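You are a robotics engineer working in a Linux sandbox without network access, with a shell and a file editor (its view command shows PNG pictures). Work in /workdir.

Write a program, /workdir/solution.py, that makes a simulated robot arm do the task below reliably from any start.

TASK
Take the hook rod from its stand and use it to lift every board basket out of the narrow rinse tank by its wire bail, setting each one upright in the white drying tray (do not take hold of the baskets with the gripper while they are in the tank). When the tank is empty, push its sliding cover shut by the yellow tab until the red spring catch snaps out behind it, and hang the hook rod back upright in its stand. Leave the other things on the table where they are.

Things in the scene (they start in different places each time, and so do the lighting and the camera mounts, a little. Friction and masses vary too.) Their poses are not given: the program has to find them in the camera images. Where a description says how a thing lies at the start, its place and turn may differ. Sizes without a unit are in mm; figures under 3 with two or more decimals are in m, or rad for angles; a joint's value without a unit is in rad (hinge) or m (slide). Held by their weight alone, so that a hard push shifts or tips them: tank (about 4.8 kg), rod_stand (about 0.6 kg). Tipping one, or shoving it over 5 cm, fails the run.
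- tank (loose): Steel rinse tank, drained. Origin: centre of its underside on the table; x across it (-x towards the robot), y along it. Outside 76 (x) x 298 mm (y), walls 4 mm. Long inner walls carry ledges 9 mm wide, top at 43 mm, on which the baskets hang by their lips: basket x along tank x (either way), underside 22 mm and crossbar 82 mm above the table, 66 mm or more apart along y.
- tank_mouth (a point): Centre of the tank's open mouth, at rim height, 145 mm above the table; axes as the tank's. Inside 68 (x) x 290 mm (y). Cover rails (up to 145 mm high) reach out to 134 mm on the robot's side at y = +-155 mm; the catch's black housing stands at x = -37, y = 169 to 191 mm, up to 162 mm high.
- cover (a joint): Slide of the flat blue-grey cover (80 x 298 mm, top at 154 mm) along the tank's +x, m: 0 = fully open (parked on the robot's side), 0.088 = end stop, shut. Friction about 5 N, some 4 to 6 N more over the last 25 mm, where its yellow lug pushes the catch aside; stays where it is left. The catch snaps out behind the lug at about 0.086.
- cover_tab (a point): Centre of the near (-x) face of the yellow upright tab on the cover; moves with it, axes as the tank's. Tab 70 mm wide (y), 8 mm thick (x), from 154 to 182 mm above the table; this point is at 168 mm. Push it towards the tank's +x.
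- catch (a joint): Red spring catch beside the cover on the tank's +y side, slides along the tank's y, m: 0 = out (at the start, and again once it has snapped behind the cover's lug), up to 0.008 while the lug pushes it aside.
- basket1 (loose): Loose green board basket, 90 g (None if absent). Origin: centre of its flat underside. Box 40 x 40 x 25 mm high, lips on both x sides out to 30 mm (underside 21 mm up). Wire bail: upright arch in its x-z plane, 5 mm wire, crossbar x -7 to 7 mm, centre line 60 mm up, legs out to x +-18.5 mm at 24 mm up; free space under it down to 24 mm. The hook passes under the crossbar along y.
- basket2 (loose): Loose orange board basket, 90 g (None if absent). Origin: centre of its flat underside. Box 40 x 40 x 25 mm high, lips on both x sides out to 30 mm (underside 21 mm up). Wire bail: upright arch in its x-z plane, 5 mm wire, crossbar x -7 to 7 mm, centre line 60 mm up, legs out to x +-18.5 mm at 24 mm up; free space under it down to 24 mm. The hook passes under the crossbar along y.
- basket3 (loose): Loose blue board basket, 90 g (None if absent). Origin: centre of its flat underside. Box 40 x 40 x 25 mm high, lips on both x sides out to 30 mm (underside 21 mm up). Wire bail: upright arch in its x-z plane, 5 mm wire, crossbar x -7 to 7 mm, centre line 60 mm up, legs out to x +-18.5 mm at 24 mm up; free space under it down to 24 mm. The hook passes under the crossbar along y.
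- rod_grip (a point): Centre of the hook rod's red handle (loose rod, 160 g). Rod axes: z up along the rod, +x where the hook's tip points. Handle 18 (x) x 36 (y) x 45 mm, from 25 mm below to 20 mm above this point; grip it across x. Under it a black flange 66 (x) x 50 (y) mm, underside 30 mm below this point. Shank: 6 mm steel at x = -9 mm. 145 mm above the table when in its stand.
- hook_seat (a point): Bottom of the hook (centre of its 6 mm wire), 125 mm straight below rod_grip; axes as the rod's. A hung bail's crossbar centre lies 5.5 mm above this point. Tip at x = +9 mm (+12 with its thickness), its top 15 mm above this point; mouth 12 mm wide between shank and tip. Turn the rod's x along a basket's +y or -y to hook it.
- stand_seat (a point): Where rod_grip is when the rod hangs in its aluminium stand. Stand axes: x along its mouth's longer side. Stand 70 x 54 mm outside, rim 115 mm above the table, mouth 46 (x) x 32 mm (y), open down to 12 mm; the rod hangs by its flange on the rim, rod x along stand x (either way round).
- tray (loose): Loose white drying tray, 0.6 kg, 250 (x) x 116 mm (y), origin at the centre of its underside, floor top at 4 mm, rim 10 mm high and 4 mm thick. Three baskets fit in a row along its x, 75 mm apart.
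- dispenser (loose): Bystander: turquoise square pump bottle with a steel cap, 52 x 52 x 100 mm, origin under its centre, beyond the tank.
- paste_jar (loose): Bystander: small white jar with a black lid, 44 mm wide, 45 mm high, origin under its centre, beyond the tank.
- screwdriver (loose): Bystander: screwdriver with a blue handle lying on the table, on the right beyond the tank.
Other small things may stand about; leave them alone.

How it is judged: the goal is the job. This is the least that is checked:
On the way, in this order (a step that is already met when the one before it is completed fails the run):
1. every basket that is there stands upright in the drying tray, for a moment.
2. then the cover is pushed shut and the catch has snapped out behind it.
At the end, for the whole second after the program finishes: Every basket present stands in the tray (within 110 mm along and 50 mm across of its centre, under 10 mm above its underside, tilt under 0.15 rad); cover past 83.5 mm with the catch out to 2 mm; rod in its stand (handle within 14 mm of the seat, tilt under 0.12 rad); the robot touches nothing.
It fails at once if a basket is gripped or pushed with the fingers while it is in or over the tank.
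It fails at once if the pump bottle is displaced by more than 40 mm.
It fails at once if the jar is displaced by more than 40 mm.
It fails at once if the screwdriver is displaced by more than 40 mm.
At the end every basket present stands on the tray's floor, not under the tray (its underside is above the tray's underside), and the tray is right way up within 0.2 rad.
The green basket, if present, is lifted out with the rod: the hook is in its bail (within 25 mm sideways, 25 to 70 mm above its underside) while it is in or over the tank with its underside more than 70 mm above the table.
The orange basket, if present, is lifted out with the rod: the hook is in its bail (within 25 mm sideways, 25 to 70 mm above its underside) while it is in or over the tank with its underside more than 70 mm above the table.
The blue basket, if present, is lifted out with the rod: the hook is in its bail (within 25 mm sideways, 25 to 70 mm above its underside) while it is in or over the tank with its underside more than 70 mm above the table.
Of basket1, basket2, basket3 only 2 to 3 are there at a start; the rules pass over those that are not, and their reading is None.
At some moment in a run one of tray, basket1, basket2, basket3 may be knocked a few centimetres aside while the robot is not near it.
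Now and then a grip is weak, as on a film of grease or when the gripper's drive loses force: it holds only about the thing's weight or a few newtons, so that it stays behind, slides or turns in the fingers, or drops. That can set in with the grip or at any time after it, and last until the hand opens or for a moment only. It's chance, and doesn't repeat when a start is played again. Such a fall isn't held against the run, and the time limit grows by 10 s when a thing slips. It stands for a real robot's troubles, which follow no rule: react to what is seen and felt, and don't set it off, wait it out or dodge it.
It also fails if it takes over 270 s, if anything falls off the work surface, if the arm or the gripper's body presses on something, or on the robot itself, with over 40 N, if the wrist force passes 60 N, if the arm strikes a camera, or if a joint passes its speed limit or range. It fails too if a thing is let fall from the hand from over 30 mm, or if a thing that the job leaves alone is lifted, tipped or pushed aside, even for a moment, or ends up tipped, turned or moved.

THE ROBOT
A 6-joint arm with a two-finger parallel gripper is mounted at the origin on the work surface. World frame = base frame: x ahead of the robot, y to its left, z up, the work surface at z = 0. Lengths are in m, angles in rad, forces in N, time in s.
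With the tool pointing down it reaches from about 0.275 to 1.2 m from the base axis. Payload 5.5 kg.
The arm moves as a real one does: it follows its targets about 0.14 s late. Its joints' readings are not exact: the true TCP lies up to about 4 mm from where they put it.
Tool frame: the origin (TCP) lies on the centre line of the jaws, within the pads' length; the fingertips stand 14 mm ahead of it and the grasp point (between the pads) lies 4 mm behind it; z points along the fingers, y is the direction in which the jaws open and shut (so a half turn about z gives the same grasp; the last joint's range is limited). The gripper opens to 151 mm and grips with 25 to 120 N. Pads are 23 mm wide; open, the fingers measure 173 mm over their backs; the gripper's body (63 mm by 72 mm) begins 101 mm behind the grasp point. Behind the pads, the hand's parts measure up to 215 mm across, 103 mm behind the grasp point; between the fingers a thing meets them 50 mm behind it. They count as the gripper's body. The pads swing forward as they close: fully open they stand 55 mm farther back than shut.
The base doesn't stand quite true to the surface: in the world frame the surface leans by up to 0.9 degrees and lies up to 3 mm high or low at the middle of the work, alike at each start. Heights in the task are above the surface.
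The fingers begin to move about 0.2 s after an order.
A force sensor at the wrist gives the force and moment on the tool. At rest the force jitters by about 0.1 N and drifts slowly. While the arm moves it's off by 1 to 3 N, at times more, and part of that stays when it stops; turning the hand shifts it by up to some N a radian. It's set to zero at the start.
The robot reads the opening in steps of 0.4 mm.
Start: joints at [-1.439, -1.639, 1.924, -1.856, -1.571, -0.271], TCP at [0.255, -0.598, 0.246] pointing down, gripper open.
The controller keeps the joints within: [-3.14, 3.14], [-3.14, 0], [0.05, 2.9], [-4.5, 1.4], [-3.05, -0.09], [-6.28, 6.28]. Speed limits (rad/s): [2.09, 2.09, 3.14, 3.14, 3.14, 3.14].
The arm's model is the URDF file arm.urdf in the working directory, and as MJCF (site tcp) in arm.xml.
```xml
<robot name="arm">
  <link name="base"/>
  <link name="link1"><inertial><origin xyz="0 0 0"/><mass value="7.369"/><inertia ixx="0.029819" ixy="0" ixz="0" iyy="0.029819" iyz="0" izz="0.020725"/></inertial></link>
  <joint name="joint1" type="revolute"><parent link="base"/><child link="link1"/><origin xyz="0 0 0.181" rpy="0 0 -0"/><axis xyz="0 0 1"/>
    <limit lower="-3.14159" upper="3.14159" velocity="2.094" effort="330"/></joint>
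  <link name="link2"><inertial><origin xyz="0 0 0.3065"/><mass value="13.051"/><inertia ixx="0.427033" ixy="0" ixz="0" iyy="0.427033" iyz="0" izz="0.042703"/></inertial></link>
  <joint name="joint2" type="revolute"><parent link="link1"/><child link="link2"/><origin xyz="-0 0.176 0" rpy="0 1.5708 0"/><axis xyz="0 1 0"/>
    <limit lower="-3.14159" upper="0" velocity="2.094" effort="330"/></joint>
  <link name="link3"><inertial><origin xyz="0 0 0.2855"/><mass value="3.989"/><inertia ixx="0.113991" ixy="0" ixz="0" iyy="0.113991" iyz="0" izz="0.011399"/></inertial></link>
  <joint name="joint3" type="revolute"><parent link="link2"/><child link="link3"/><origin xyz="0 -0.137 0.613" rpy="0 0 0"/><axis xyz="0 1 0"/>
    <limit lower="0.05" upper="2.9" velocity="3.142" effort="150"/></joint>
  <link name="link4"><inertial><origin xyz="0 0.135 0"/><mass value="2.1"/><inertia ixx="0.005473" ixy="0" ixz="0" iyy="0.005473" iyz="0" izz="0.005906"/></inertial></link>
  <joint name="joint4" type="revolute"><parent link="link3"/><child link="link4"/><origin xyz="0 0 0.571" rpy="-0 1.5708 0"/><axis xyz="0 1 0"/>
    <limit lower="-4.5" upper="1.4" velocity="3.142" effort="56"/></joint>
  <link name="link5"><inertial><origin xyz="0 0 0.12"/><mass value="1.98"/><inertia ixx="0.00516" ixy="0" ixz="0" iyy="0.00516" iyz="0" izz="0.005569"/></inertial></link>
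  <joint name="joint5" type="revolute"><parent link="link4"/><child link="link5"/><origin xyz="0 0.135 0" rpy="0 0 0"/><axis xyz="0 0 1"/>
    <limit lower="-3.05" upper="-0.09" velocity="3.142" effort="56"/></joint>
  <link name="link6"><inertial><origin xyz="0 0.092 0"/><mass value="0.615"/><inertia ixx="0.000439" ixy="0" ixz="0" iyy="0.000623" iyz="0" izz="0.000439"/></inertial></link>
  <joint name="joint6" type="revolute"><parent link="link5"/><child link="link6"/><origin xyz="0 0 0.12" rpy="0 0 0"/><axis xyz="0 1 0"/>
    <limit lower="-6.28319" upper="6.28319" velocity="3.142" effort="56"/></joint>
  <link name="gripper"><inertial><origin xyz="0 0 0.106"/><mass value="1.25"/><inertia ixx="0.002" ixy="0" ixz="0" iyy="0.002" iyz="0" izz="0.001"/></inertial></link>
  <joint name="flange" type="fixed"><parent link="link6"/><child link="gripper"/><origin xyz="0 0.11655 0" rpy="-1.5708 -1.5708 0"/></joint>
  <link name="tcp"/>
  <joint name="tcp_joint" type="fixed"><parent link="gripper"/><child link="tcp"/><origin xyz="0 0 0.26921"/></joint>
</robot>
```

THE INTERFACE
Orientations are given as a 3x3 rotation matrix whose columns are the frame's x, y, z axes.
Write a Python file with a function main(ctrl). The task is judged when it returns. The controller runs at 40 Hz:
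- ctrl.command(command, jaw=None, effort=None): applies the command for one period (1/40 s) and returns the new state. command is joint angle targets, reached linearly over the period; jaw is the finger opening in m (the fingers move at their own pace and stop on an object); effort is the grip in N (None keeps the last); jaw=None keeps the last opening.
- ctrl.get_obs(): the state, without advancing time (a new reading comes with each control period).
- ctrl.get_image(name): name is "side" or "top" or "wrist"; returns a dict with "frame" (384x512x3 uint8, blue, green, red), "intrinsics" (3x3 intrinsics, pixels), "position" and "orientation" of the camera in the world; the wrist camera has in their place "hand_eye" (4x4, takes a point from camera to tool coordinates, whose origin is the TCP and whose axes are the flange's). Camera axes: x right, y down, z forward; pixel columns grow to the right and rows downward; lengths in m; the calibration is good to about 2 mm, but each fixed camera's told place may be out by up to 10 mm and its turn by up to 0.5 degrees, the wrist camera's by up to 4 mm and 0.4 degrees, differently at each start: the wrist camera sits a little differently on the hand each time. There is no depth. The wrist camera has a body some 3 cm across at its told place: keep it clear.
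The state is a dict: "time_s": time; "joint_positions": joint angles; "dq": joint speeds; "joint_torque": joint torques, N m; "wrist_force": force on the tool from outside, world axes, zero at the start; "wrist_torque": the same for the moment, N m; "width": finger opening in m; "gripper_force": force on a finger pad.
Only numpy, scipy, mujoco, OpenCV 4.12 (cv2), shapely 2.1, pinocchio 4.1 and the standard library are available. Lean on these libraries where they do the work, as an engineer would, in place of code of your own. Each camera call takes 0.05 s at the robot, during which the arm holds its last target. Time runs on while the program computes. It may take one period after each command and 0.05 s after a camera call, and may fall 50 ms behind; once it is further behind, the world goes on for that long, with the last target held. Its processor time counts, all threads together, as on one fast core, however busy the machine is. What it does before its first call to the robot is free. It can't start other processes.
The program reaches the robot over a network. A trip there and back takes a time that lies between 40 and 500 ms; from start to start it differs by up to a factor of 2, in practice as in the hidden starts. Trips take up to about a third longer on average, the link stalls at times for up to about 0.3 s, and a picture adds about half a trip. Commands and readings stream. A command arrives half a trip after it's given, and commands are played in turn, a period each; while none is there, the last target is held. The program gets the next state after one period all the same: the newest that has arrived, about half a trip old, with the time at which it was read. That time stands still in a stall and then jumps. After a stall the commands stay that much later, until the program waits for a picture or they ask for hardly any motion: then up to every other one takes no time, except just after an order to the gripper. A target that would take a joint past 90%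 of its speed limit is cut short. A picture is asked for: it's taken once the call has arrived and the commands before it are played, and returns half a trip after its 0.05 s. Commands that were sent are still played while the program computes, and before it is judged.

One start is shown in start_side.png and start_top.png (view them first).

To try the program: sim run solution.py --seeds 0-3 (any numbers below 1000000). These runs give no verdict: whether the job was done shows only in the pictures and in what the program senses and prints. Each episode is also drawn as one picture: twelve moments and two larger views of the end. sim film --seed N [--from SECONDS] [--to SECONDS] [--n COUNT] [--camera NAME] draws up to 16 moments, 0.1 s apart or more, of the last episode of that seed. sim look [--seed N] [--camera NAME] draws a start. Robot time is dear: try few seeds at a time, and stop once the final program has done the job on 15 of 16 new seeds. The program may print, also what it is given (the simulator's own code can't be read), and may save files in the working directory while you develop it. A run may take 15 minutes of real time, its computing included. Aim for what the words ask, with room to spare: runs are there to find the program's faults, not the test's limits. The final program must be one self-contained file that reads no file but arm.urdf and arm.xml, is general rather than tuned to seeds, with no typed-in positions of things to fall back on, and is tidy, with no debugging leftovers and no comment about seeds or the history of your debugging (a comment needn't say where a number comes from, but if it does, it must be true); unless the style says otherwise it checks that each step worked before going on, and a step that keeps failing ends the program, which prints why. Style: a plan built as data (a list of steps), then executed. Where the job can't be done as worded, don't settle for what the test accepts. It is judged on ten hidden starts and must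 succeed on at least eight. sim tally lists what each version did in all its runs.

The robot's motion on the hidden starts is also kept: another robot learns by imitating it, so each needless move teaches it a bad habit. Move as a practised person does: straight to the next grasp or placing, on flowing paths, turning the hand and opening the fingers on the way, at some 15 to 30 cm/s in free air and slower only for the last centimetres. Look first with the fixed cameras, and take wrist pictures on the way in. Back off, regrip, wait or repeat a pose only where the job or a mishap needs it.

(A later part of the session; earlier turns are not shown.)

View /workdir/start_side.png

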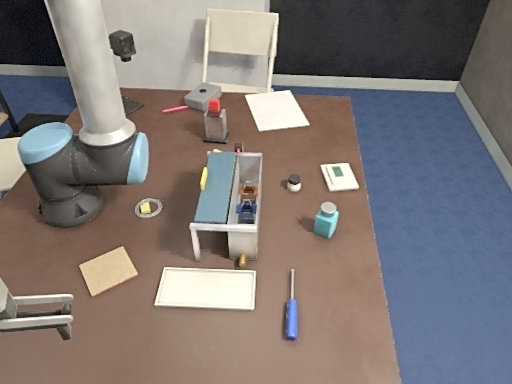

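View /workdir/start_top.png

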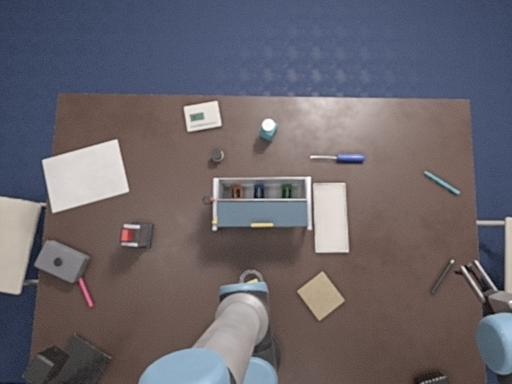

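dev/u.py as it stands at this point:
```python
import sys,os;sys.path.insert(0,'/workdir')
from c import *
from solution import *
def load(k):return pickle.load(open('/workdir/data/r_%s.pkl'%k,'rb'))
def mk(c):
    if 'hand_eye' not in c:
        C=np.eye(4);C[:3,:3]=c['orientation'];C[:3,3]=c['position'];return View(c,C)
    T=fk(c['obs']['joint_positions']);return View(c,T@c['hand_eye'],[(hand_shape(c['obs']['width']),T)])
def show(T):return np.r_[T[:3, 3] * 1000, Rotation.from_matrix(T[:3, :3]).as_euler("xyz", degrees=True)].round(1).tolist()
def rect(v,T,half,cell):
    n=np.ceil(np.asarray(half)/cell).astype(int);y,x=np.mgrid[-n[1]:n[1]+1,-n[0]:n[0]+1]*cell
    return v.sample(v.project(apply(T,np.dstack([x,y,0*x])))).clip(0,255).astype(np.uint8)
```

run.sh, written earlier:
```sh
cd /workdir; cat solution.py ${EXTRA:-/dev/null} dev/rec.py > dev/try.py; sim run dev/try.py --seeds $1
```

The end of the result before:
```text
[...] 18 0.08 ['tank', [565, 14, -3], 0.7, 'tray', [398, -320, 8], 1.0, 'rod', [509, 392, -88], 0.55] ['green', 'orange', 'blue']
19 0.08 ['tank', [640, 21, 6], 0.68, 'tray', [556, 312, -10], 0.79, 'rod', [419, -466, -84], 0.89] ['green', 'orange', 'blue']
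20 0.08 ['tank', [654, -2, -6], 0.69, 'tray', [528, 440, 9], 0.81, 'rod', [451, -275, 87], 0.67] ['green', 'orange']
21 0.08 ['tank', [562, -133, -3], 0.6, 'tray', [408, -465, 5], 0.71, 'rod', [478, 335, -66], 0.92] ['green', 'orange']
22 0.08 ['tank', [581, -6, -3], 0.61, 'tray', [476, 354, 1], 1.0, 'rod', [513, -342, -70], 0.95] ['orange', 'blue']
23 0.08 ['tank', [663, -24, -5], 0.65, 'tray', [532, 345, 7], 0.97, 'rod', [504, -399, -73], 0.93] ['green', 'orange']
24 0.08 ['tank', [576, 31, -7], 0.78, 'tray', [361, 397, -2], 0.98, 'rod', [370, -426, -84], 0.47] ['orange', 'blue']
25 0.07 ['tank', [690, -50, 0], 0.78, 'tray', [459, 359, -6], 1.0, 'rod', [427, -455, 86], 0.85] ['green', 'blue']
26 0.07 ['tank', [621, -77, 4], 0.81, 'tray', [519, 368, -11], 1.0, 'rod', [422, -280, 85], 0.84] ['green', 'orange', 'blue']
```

```bash
cd /workdir; bash dev/run.sh 1-3
```

```text
seed 1: ran (53.33 s, 0.49 s of it while the program computed)
  peaks (forces smoothed over 0.04 s; joint_speed as a share of its limit): {'wrist_N': 33.94, 'joint_speed': 0.32}
  printed:
       0.0 s  survey the table
       0.0 s      green [2.0, 2.0, 22.0, 0.0, 0.0, -0.0] 9.6 1
       0.0 s      orange [2.0, -92.0, 22.0, 0.0, 0.0, -0.0] 13.3 1
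       0.0 s      blue [2.0, 92.0, 22.0, 0.0, 0.0, -0.0] 7.4 1
       0.0 s  tank [644.5, -51.8, -0.0, 0.0, 0.0, 7.7] 0.9053398058252428 tray [537.9, -401.7, 0.0, -0.0, -0.0, 1.1] 1.0 rod [571.9, 422.4, 145.0, -0.0, 0.0, -76.0] 0.6927710843373494
       0.0 s  take the rod
       4.7 s    rod [580.3, 409.8, 148.0, -0.0, 0.1, -74.4] 0.89
       7.5 s    grip [-1.0, -0.7, 0.5, -0.0, 0.1, 0.8] 0.75
       7.5 s    shank 21.608028 7.7402425
       7.5 s    stand [578.6, 409.8, 2.6, 0.1, 0.0, 16.3] 0.97
       7.5 s  lift the blue basket
       9.5 s    in hand 0.4 0.76 [0.1, -0.1, -0.6] 90.08303079775942
       9.5 s    tank [651.7, -60.9, 1.0, 0.1, 0.1, 8.0] 0.97
       9.5 s      green [-1.4, -0.7, 22.0, -0.0, -0.0, 0.3] 7.9 0.78
       9.5 s      orange [-1.4, -97.5, 22.0, 0.0, -0.0, 0.4] 8.0 0.83
       9.5 s      blue [-0.8, 92.1, 22.0, 0.0, -0.0, -0.2] 9.9 0.96
      14.5 s  set down the blue basket
      14.8 s    in hand 0.5 0.88 [0.0, -0.8, -1.5] 90.21239173060167
      14.8 s      blue hanging [-0.8, -1.7, -179.3, -0.6, 1.2, 89.3] 0.98
      14.8 s    tray [545.9, -416.1, 0.9, 0.1, 0.1, 1.2] 1.0
      18.5 s    in hand 0.41 0.92 [-0.0, -0.7, -1.3] 90.23212178071844
      18.5 s    tray [544.9, -415.1, 1.7, 0.1, 0.1, 1.1] 0.96
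      18.5 s      blue standing [74.5, 3.2, 4.2, 0.0, 0.5, -0.5] 27.9 0.99
      18.5 s  lift the green basket
      20.6 s    in hand 0.69 0.91 [-0.1, -0.2, -1.0] 90.19514473089657
      20.6 s    tank [651.7, -58.7, 2.4, 0.2, 0.1, 8.1] 0.94
      20.6 s      green [-0.8, 0.4, 22.0, -0.0, -0.0, 0.4] 8.5 0.79
      20.6 s      orange [-1.0, -97.8, 22.0, -0.0, -0.0, 0.2] 9.7 0.98
      25.4 s  set down the green basket
      25.6 s    in hand 0.45 0.92 [-0.1, -0.6, -1.2] 90.22913138942386
      25.6 s      green hanging [-2.0, -2.3, -179.6, 0.3, 1.2, 90.0] 0.91
      25.6 s    tray [545.7, -415.6, 2.5, 0.2, 0.2, 1.0] 1.0
      25.6 s      blue standing [74.8, 3.2, 4.4, -0.2, 0.4, -0.0] 28.4 0.98
      29.4 s    in hand 0.35 0.93 [-0.1, -0.6, -1.2] 90.44400232131011
      29.4 s    tray [546.1, -415.0, 2.8, 0.2, 0.2, 1.1] 0.97
      29.4 s      green standing [-1.5, 2.3, 4.0, -0.1, 0.1, -0.2] 19.6 0.98
      29.4 s      blue standing [74.5, 3.1, 4.7, -0.2, 0.9, -0.0] 28.1 0.99
      29.4 s  lift the orange basket
      31.2 s    in hand 0.47 0.92 [0.1, -0.7, -1.4] 90.35166730391211
      31.2 s    tank [651.8, -59.0, 3.7, 0.2, 0.2, 8.0] 0.91
      31.2 s      orange [-0.5, -96.8, 22.0, 0.0, 0.0, 0.6] 9.8 0.98
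      35.6 s  set down the orange basket
      35.9 s    in hand 0.36 0.92 [-0.1, -0.6, -1.1] 90.32164957628993
      35.9 s      orange hanging [-1.2, -2.7, -179.4, 0.1, 0.9, 90.8] 0.97
      35.9 s    tray [545.7, -415.6, 3.4, 0.2, 0.2, 1.0] 1.0
      35.9 s      green standing [-1.2, 2.2, 4.1, -0.3, 0.2, 0.9] 20.7 0.94
      35.9 s      blue standing [74.8, 3.2, 4.8, -0.3, 0.7, -0.1] 28.6 0.98
      39.6 s    in hand 0.36 0.91 [0.1, -0.6, -1.1] 90.52047313038202
      39.6 s    tray [546.4, -414.1, 3.4, 0.2, 0.2, 0.5] 1.0
      39.6 s      green standing [-0.9, 2.0, 4.0, -0.3, 0.1, 0.5] 20.6 0.97
      39.6 s      orange standing [-149.5, -56.0, 4.1, 0.0, -0.1, -87.6] 5.8 0.11
      39.6 s      blue standing [74.6, 3.1, 4.8, -0.3, 1.1, -0.1] 28.4 0.99
      39.6 s      orange hanging [-10.3, -6.3, -179.7, 0.3, -0.2, 97.3] 0.19
      39.6 s      orange standing [-152.3, -47.0, -0.7, -0.0, 0.0, -0.0] 6.5 0.22
      39.6 s  failed to set down the orange basket: the orange basket does not stand where it was put
      39.6 s  shut the cover
      41.9 s    in hand 0.52 0.94 [0.2, -0.8, -1.5] 90.60905230679055
      41.9 s    tank [649.4, -56.1, 1.6, 0.3, 0.2, 8.4] 0.97
      41.9 s      blue [-2.0, -126.0, 22.0, 0.0, 0.0, -0.0] 1.1 1
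      46.7 s    in hand 0.67 0.84 [0.3, -0.9, -1.6] 90.94683766299568
      46.7 s    cover [649.3, -61.7, 2.2, 0.3, 0.2, 7.8] 0.8984375 0.0875 0.156 88.96875
      46.7 s  hang up the rod
      48.9 s    in hand 0.3 0.91 [0.1, -0.5, -1.0] 90.69786812691746
      48.9 s    stand [579.4, 408.3, 2.0, 0.1, 0.0, 16.5] 1.0
      52.0 s    hung [0.5, -1.9, -2.5, 0.6, 0.9, -0.6] 0.93
      52.0 s  done
    saved 411190
seed 2: ran (44.23 s, 0.31 s of it while the program computed)
  peaks (forces smoothed over 0.04 s; joint_speed as a share of its limit): {'wrist_N': 36.34, 'joint_speed': 0.31}
  printed:
       0.0 s  survey the table
       0.0 s      orange [2.0, 88.0, 22.0, 0.0, 0.0, -0.0] 14.1 1
       0.0 s      blue [2.0, 10.0, 22.0, 0.0, 0.0, -0.0] 13.2 1
       0.0 s  tank [639.7, -20.3, -0.0, -0.0, 0.0, -6.5] 0.6096385542168675 tray [428.9, -424.1, 0.0, -0.0, -0.0, -8.3] 0.7 rod [566.9, 322.6, 145.0, 0.0, 0.0, -88.3] 0.6587677725118484
       0.0 s  take the rod
       4.4 s    rod [556.4, 317.2, 143.9, -0.0, 0.1, -88.3] 0.95
       7.3 s    grip [2.5, -0.4, -0.0, -0.0, 0.1, 0.1] 0.93
       7.3 s    shank 14.765338 3.1714997
       7.3 s    stand [557.6, 316.3, 3.6, 0.1, 0.0, 0.1] 0.97
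       7.3 s  lift the orange basket
       9.0 s    in hand 0.18 0.96 [0.1, 0.4, 0.3] 90.0077890232069
       9.0 s    tank [627.1, -24.6, 1.9, -0.1, 0.1, -7.0] 0.76
       9.0 s      green [-2.0, 2.0, 22.0, 0.0, 0.0, -0.0] 1.1 1
       9.0 s      orange [-0.5, 89.8, 22.0, 0.0, 0.0, -0.1] 8.2 0.99
       9.0 s      blue [-1.3, 9.4, 22.0, -0.0, -0.0, -0.6] 13.5 0.96
      14.4 s  set down the orange basket
      14.7 s    in hand 0.18 0.89 [0.2, 0.7, 1.1] 90.27922499711053
      14.7 s      orange hanging [0.6, -1.3, -178.7, -1.3, 0.4, 90.1] 0.97
      14.7 s    tray [424.1, -432.2, 2.7, -0.1, 0.1, -8.0] 0.99
      18.5 s    in hand 0.14 0.89 [0.2, 0.6, 0.9] 90.35022907436428
      18.5 s    tray [423.4, -429.8, 3.0, -0.1, 0.1, -8.0] 1.0
      18.5 s      orange standing [39.7, 0.4, 4.5, 0.6, 0.6, -0.5] 30.9 0.99
      18.5 s  lift the blue basket
      21.1 s    in hand 0.18 0.91 [0.2, 0.8, 1.1] 90.3530256757233
      21.1 s    tank [628.0, -21.3, 2.2, -0.1, 0.1, -7.0] 0.77
      21.1 s      blue [-1.4, 9.8, 22.0, 0.0, -0.0, -0.4] 14.7 0.95
      26.2 s  set down the blue basket
      26.6 s    in hand 0.16 0.84 [0.2, 0.5, 0.7] 90.25338950144942
      26.6 s      blue hanging [-4.9, 1.0, -178.2, 0.2, -2.7, 92.3] 0.92
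      26.6 s    tray [423.9, -432.1, 3.4, -0.1, 0.1, -8.0] 0.99
      26.6 s      orange standing [39.3, -0.5, 4.2, 0.8, 0.3, -1.0] 31.8 0.94
      30.4 s    in hand 0.19 0.87 [0.2, 0.7, 1.1] 90.41636931050022
      30.4 s    tray [424.8, -429.8, 3.4, -0.1, 0.1, -8.0] 1.0
      30.4 s      orange standing [39.7, -0.2, 4.4, 1.0, 0.9, -0.0] 32.2 0.99
      30.4 s      blue standing [-37.9, 1.4, 4.0, -0.4, -0.1, 4.5] 34.8 0.99
      30.4 s  shut the cover
      32.9 s    in hand 0.24 0.92 [0.2, 0.3, 0.4] 90.51918537466833
      32.9 s    tank [641.0, -16.6, 2.0, -0.0, 0.1, -6.6] 0.56
      38.0 s    in hand 0.27 0.95 [0.2, 0.5, 0.6] 90.77365620141393
      38.0 s    cover [640.3, -24.2, 1.5, -0.1, 0.1, -8.1] 0.96875 0.0875 0.155 103.890625
      38.0 s  hang up the rod
      39.7 s    in hand 0.34 0.81 [0.2, -0.3, -0.5] 90.69173253490476
      39.7 s    stand [562.7, 319.8, 3.2, 0.1, 0.0, 0.4] 1.0
      42.9 s    hung [2.0, 1.9, -1.0, -0.2, 0.7, -0.3] 0.93
      42.9 s  done
    saved 412597
seed 3: ran (40.97 s, 0.4 s of it while the program computed)
  peaks (forces smoothed over 0.04 s; joint_speed as a share of its limit): {'wrist_N': 33.55, 'joint_speed': 0.28}
  printed:
       0.0 s  survey the table
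       0.0 s      green [2.0, 88.0, 22.0, 0.0, 0.0, 0.0] 11.5 1
       0.0 s      blue [2.0, -86.0, 22.0, 0.0, 0.0, 0.0] 9.6 1
       0.0 s  tank [656.0, -45.7, 0.0, -0.0, 0.0, 1.5] 0.9447115384615384 tray [369.2, -304.6, 0.0, -0.0, 0.0, -0.1] 0.7333333333333333 rod [596.1, 265.1, 145.0, 0.0, 0.0, 72.2] 0.8634538152610441
       0.0 s  take the rod
       4.2 s    rod [595.5, 271.2, 143.7, 0.0, -0.1, 71.8] 0.79
       7.0 s    grip [-1.6, -0.2, 0.3, 0.0, -0.1, 0.4] 0.89
       7.0 s    shank 3.833843 10.689478
       7.0 s    stand [596.2, 270.3, 2.7, -0.1, -0.0, 162.9] 0.99
       7.0 s  lift the green basket
       8.5 s    in hand 0.49 0.87 [0.1, 0.3, 0.9] 90.00181925715879
       8.5 s    tank [658.5, -40.9, 1.7, 0.1, 0.1, 1.8] 0.95
       8.5 s      green [-1.6, 89.8, 22.0, -0.0, -0.0, -0.7] 10.4 0.92
       8.5 s      blue [-1.0, -85.2, 22.0, -0.0, -0.0, -0.8] 10.8 0.79
      13.6 s  set down the green basket
      13.8 s    in hand 0.83 0.96 [0.2, 0.7, 1.7] 90.17107461579144
      13.8 s      green hanging [-1.0, -2.9, -179.8, -0.5, 2.3, 89.5] 1.0
      13.8 s    tray [374.9, -296.2, 2.7, 0.1, 0.1, 0.5] 1.0
      17.5 s    in hand 0.83 0.98 [0.2, 0.8, 1.8] 90.2259660512209
      17.5 s    tray [375.6, -295.0, 3.2, 0.1, 0.1, 0.5] 0.96
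      17.5 s      green standing [37.1, 2.4, 4.2, -0.1, 0.2, -0.5] 32.4 0.98
      17.5 s  lift the blue basket
      19.5 s    in hand 6.14 0.62 [0.5, 5.4, 0.4] 90.22372839041054
      19.5 s    SLIP? 1.31 0.807909604519774 [0.4, 3.1, 4.2, -3.2, 0.0, -0.0]
      19.5 s    tank [659.0, -38.2, 4.3, 0.3, 0.2, 1.5] 0.98
      19.5 s      blue [-0.9, -84.9, 22.0, -0.0, -0.0, -0.5] 11.9 0.98
      24.2 s  set down the blue basket
      24.4 s    in hand 0.77 0.93 [0.2, 0.9, 1.9] 90.19037113990635
      24.4 s      blue hanging [-1.0, -2.8, -179.2, -0.5, 1.7, 89.8] 0.99
      24.4 s    tray [375.1, -295.1, 5.1, 0.3, 0.2, 0.4] 1.0
      24.4 s      green standing [38.0, 2.5, 4.3, -0.3, 0.3, -0.2] 31.8 0.99
      28.1 s    in hand 0.79 0.95 [0.2, 0.6, 1.6] 90.18628100864589
      28.1 s    tray [376.3, -294.8, 5.1, 0.3, 0.2, 0.5] 1.0
      28.1 s      green standing [37.4, 2.4, 4.5, -0.3, 0.8, -0.5] 32.7 0.98
      28.1 s      blue standing [-38.4, 2.5, 4.0, 0.1, -0.1, -0.2] 33.6 0.98
      28.1 s  shut the cover
      30.1 s    in hand 0.12 0.79 [0.1, 0.0, -0.1] 90.50016514956951
      30.1 s    tank [657.0, -32.3, 1.7, 0.4, 0.2, 1.8] 0.91
      35.0 s    in hand 0.17 0.73 [0.1, -0.1, -0.2] 90.92814504168928
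      35.0 s    cover [657.7, -34.9, 2.6, 0.4, 0.2, 1.3] 0.9847328244274809 0.087 0.1545 112.05664
      35.0 s  hang up the rod
      36.6 s    in hand 0.37 0.81 [0.2, -0.3, -0.5] 90.85971005726606
      36.6 s    stand [597.3, 273.8, 3.1, -0.1, -0.0, 163.2] 1.0
      39.6 s    hung [0.0, 1.3, -1.5, -0.4, 0.8, -0.7] 0.9
      39.6 s  done
    saved 441498
seed 1 drawn, picture: /workdir/pics/film_10_1.png
seed 2 drawn, picture: /workdir/pics/film_10_2.png
seed 3 drawn, picture: /workdir/pics/film_10_3.png
3 run
```

```bash
cd /workdir/dev; python -c "
from u import *
p1,_,_=load(411190);p2,_,_=load(412597);p3,_,_=load(441498)
f=[p1[11],p2[3],p2[9],p2[10],p3[6],p1[2]]
f=[c['frame'] for c in f]
cv2.imwrite('../m.png',cv2.resize(np.vstack([np.hstack(f[:3]),np.hstack(f[3:])]),None,fx=1.3,fy=1.3,interpolation=cv2.INTER_CUBIC))
print(p1[11]['frame'][135:165:3,250:275:4].tolist()[:4])
BODY=Shape(RIM+RAILS,spacing=6)
for p,T,ii in ((p1,pose((.6517,-.06,.002),.14),(3,6,9,12)),(p2,pose((.6275,-.023,.002),-.122),(3,6,9)),(p3,pose((.6585,-.04,.002),.03),(3,6,9))):
  for i in ii:
    v=mk(p[i]);g=v.search(BODY,T,twists(x=(-.02,.02,.002),y=(-.02,.02,.002)));B,f=v.fit(BODY,g,(.005,.005,.004,.002,.002,.03),(4,3,2,1.5))
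    g=v.search(COVER,B,twists(x=(-.01,.03,.001)));C,f2=v.fit(COVER,g,(.005,0,0,0,0,0));print(i,show(B),round(f,2),show(inv(B)@C)[0],round(f2,2))
"
```

View /workdir/m.png

```text
[[[195, 206, 204], [193, 203, 201], [210, 219, 216], [213, 221, 218], [224, 231, 228], [230, 236, 234], [235, 240, 238]], [[180, 192, 190], [203, 214, 212], [205, 215, 212], [213, 221, 218], [230, 237, 235], [234, 239, 238], [238, 242, 241]], [[188, 200, 199], [194, 206, 204], [194, 206, 203], [215, 223, 221], [230, 236, 234], [237, 242, 240], [238, 243, 241]], [[163, 175, 175], [187, 199, 198], [203, 215, 212], [216, 224, 222], [230, 236, 234], [238, 242, 241], [239, 243, 242]]]
3 [651.8, -61.0, 1.0, 0.0, 0.1, 8.1] 0.86 0.0 0.76
6 [652.0, -58.9, 2.6, 0.0, 0.0, 8.1] 0.87 0.2 0.61
9 [652.3, -59.3, 4.2, 0.0, 0.0, 8.1] 0.89 1.0 0.47
12 [644.2, -51.9, 0.3, 0.0, -0.0, 7.5] 0.81 0.3 0.93
3 [627.2, -24.4, 2.0, -0.0, 0.0, -7.0] 0.79 8.6 0.78
6 [628.3, -21.2, 2.3, -0.0, 0.0, -7.0] 0.81 8.4 0.85
9 [633.9, -32.0, -16.9, -0.0, 0.0, -6.7] 0.71 5.6 0.58
3 [658.6, -41.0, 1.4, 0.0, 0.0, 1.8] 0.87 0.4 0.72
6 [659.5, -38.6, 4.8, 0.0, 0.0, 1.5] 0.9 0.6 0.69
9 [657.4, -32.4, 1.5, 0.0, 0.0, 1.7] 0.85 0.1 0.97
```

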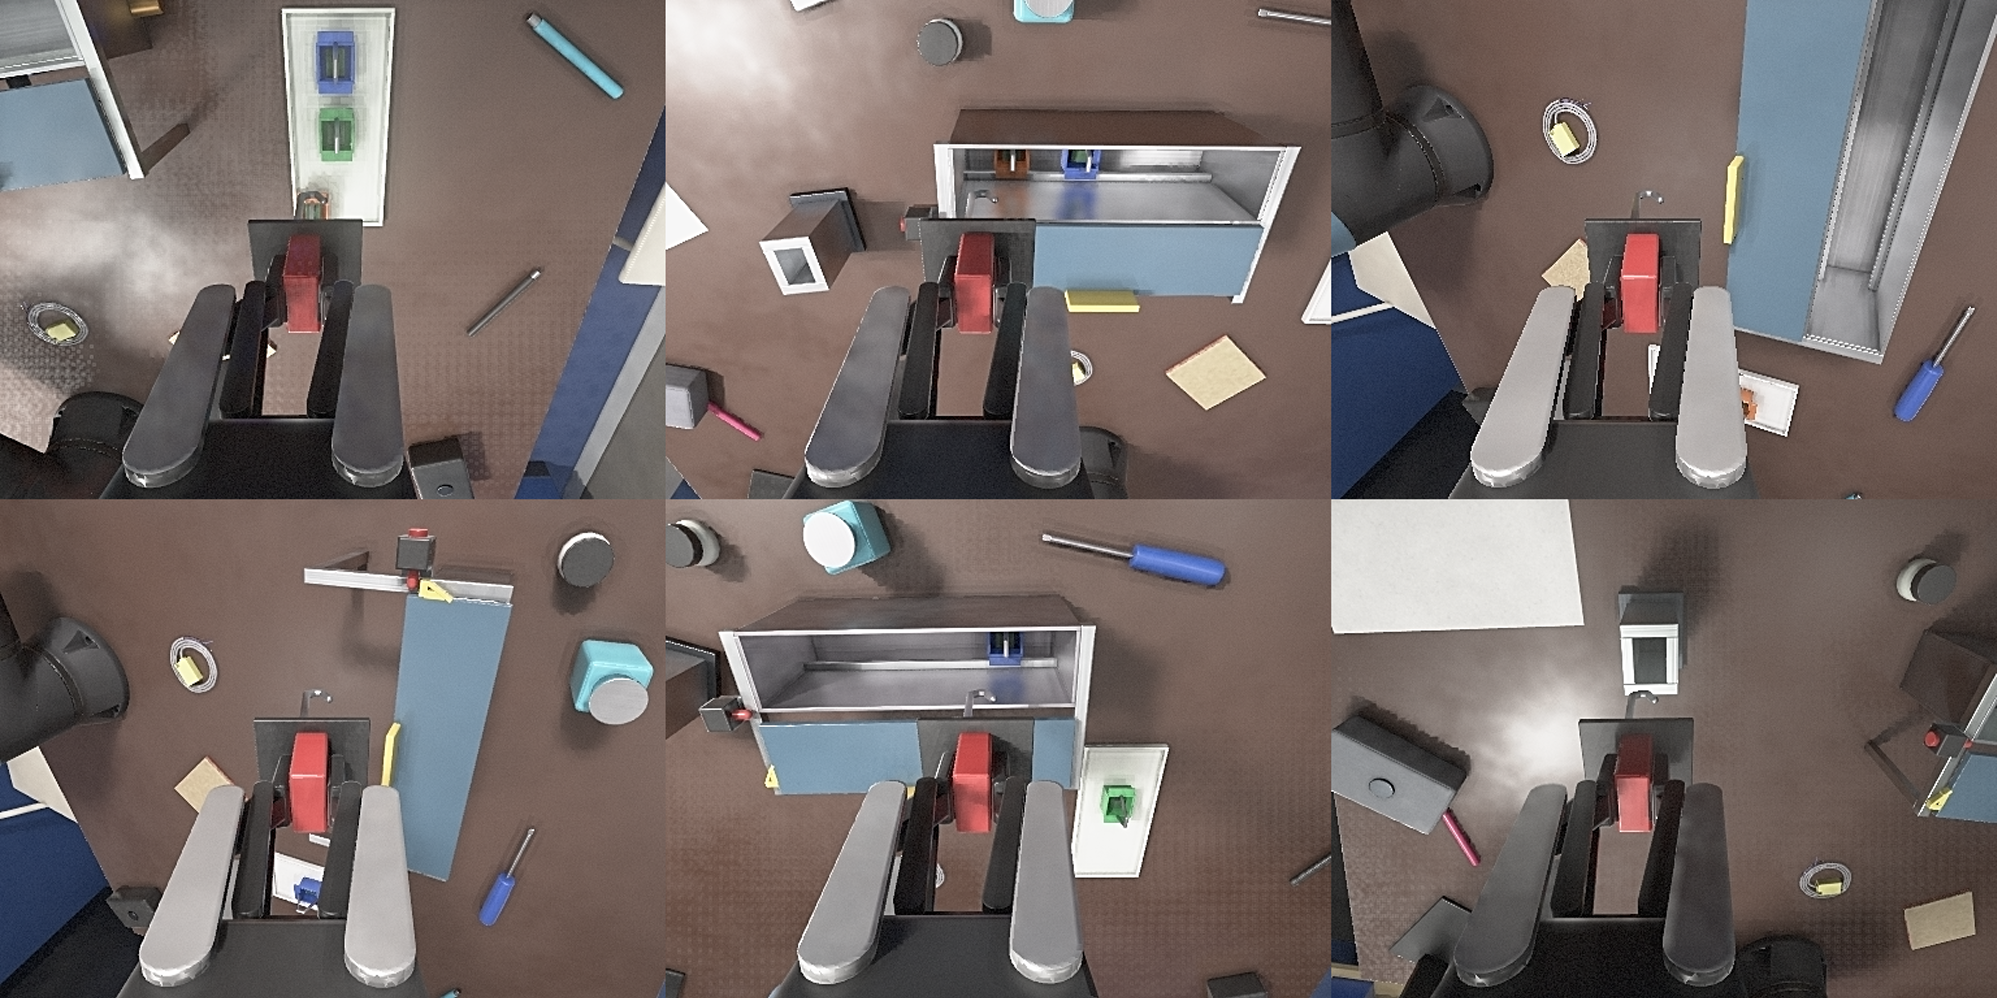

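```bash
cd /workdir/dev; python -c "
from u import *
for k in (411190,412597,441498):
  p,l,_=load(k)
  for i in (1,3,4,6,7):
    c=p[i];o=c['obs'];q=o['joint_positions'];T=fk(q);v=(fk(q+1e-3*o['dq'])-T)[:3,3]*1e6
    b=l[c['tick']-1];print(k,i,round(o['time_s']-b[2]['time_s'],3),'res',((T-fk(b[0]))[:3,3]*1000).round(1),'v',v.round(1),'before',((fk(b[2]['joint_positions'])-fk(b[0]))[:3,3]*1000).round(1))
p,l,_=load(412597);c=p[6]
for q,j,o in l[c['tick']-12:c['tick']+4]:print(o['time_s'],(fk(q)[:3,3]*1000).round(1),(fk(o['joint_positions'])[:3,3]*1000).round(1))
"
```

```text
411190 1 0.117 res [-0.2 -0.7 -0.1] v [ 3.4 10.7 -0.3] before [-1.2 -3.9  0. ]
411190 3 0.133 res [-0.1  0.4 -0.2] v [ 0.6 -6.4  0.5] before [-0.5  2.9 -0.2]
411190 4 0.133 res [-0.1  0.5 -0.4] v [ 0.5 -5.5  0.5] before [ 0.1  3.2 -0.4]
411190 6 0.133 res [-0.2 -0.3 -0.2] v [1.5 5.7 0.6] before [-0.9 -2.8 -0.1]
411190 7 0.125 res [ 0.   0.5 -0.3] v [-1.9 -5.7  0.4] before [ 0.7  2.8 -0.4]
412597 1 0.175 res [-0.1 -0.3 -0. ] v [1.6 6.3 0. ] before [-1.4 -4.3  0.1]
412597 3 0.175 res [-0.2  0.3 -0.2] v [ 2.2 -5.2  0.2] before [-2.   4.6 -0.2]
412597 4 0.225 res [ 0.2  0.8 -0.3] v [ -3.4 -10.6   0.8] before [ 4.4 12.6 -0.3]
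412597 6 0.275 res [-0.4 -0.6 -0.2] v [ 4.3 10.1 -0.4] before [ -8.8 -18.2  -0.1]
412597 7 0.25 res [ 0.3  0.8 -0.3] v [-4.9 -9.4  0.1] before [ 7.3 14.8 -0.3]
441498 1 0.133 res [-0.2 -0.4 -0. ] v [2.9 6.4 0.4] before [-1.2 -3.1  0. ]
441498 3 0.133 res [-0.3  0.9 -0.2] v [  3.2 -13.2  -0.3] before [-1.7  5.8 -0.2]
441498 4 0.142 res [ 0.5  0.9 -0.3] v [ -9.  -11.3  -0. ] before [ 3.9  5.6 -0.3]
441498 6 0.133 res [-0.5 -0.2 -0.2] v [6.7 4.3 0.5] before [-2.9 -1.7 -0.2]
441498 7 0.125 res [ 0.3  0.3 -0.2] v [-6.5 -3.9  0.2] before [ 2.5  1.6 -0.2]
20.525 [627.6   2.7 320. ] [595.2 -64.9 319.9]
20.5583 [628.6   4.6 320. ] [599.2 -56.6 319.9]
20.575 [629.3   6.2 320. ] [601.1 -52.6 319.9]
20.6083 [629.9   7.5 320. ] [604.9 -44.7 319.9]
20.6333 [630.4   8.3 320. ] [607.7 -39.  319.9]
20.6583 [630.6   8.9 320. ] [610.2 -33.6 319.9]
20.675 [630.7   9.1 320. ] [611.9 -30.2 319.9]
20.7083 [630.8   9.2 320. ] [615.  -23.8 319.9]
20.725 [630.8   9.2 320. ] [616.4 -20.7 319.9]
20.75 [630.8   9.2 320. ] [618.4 -16.5 320. ]
20.7833 [630.8   9.2 320. ] [620.9 -11.3 319.9]
20.8 [630.8   9.2 320. ] [622.   -9.  319.9]
21.1083 [630.8   9.2 319.9] [630.5   8.8 319.8]
21.125 [630.8   9.3 319.6] [630.5   8.9 319.8]
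21.15 [630.8   9.3 319.1] [630.6   9.  319.8]
21.1833 [630.8   9.4 318.2] [630.6   9.1 319.8]
```

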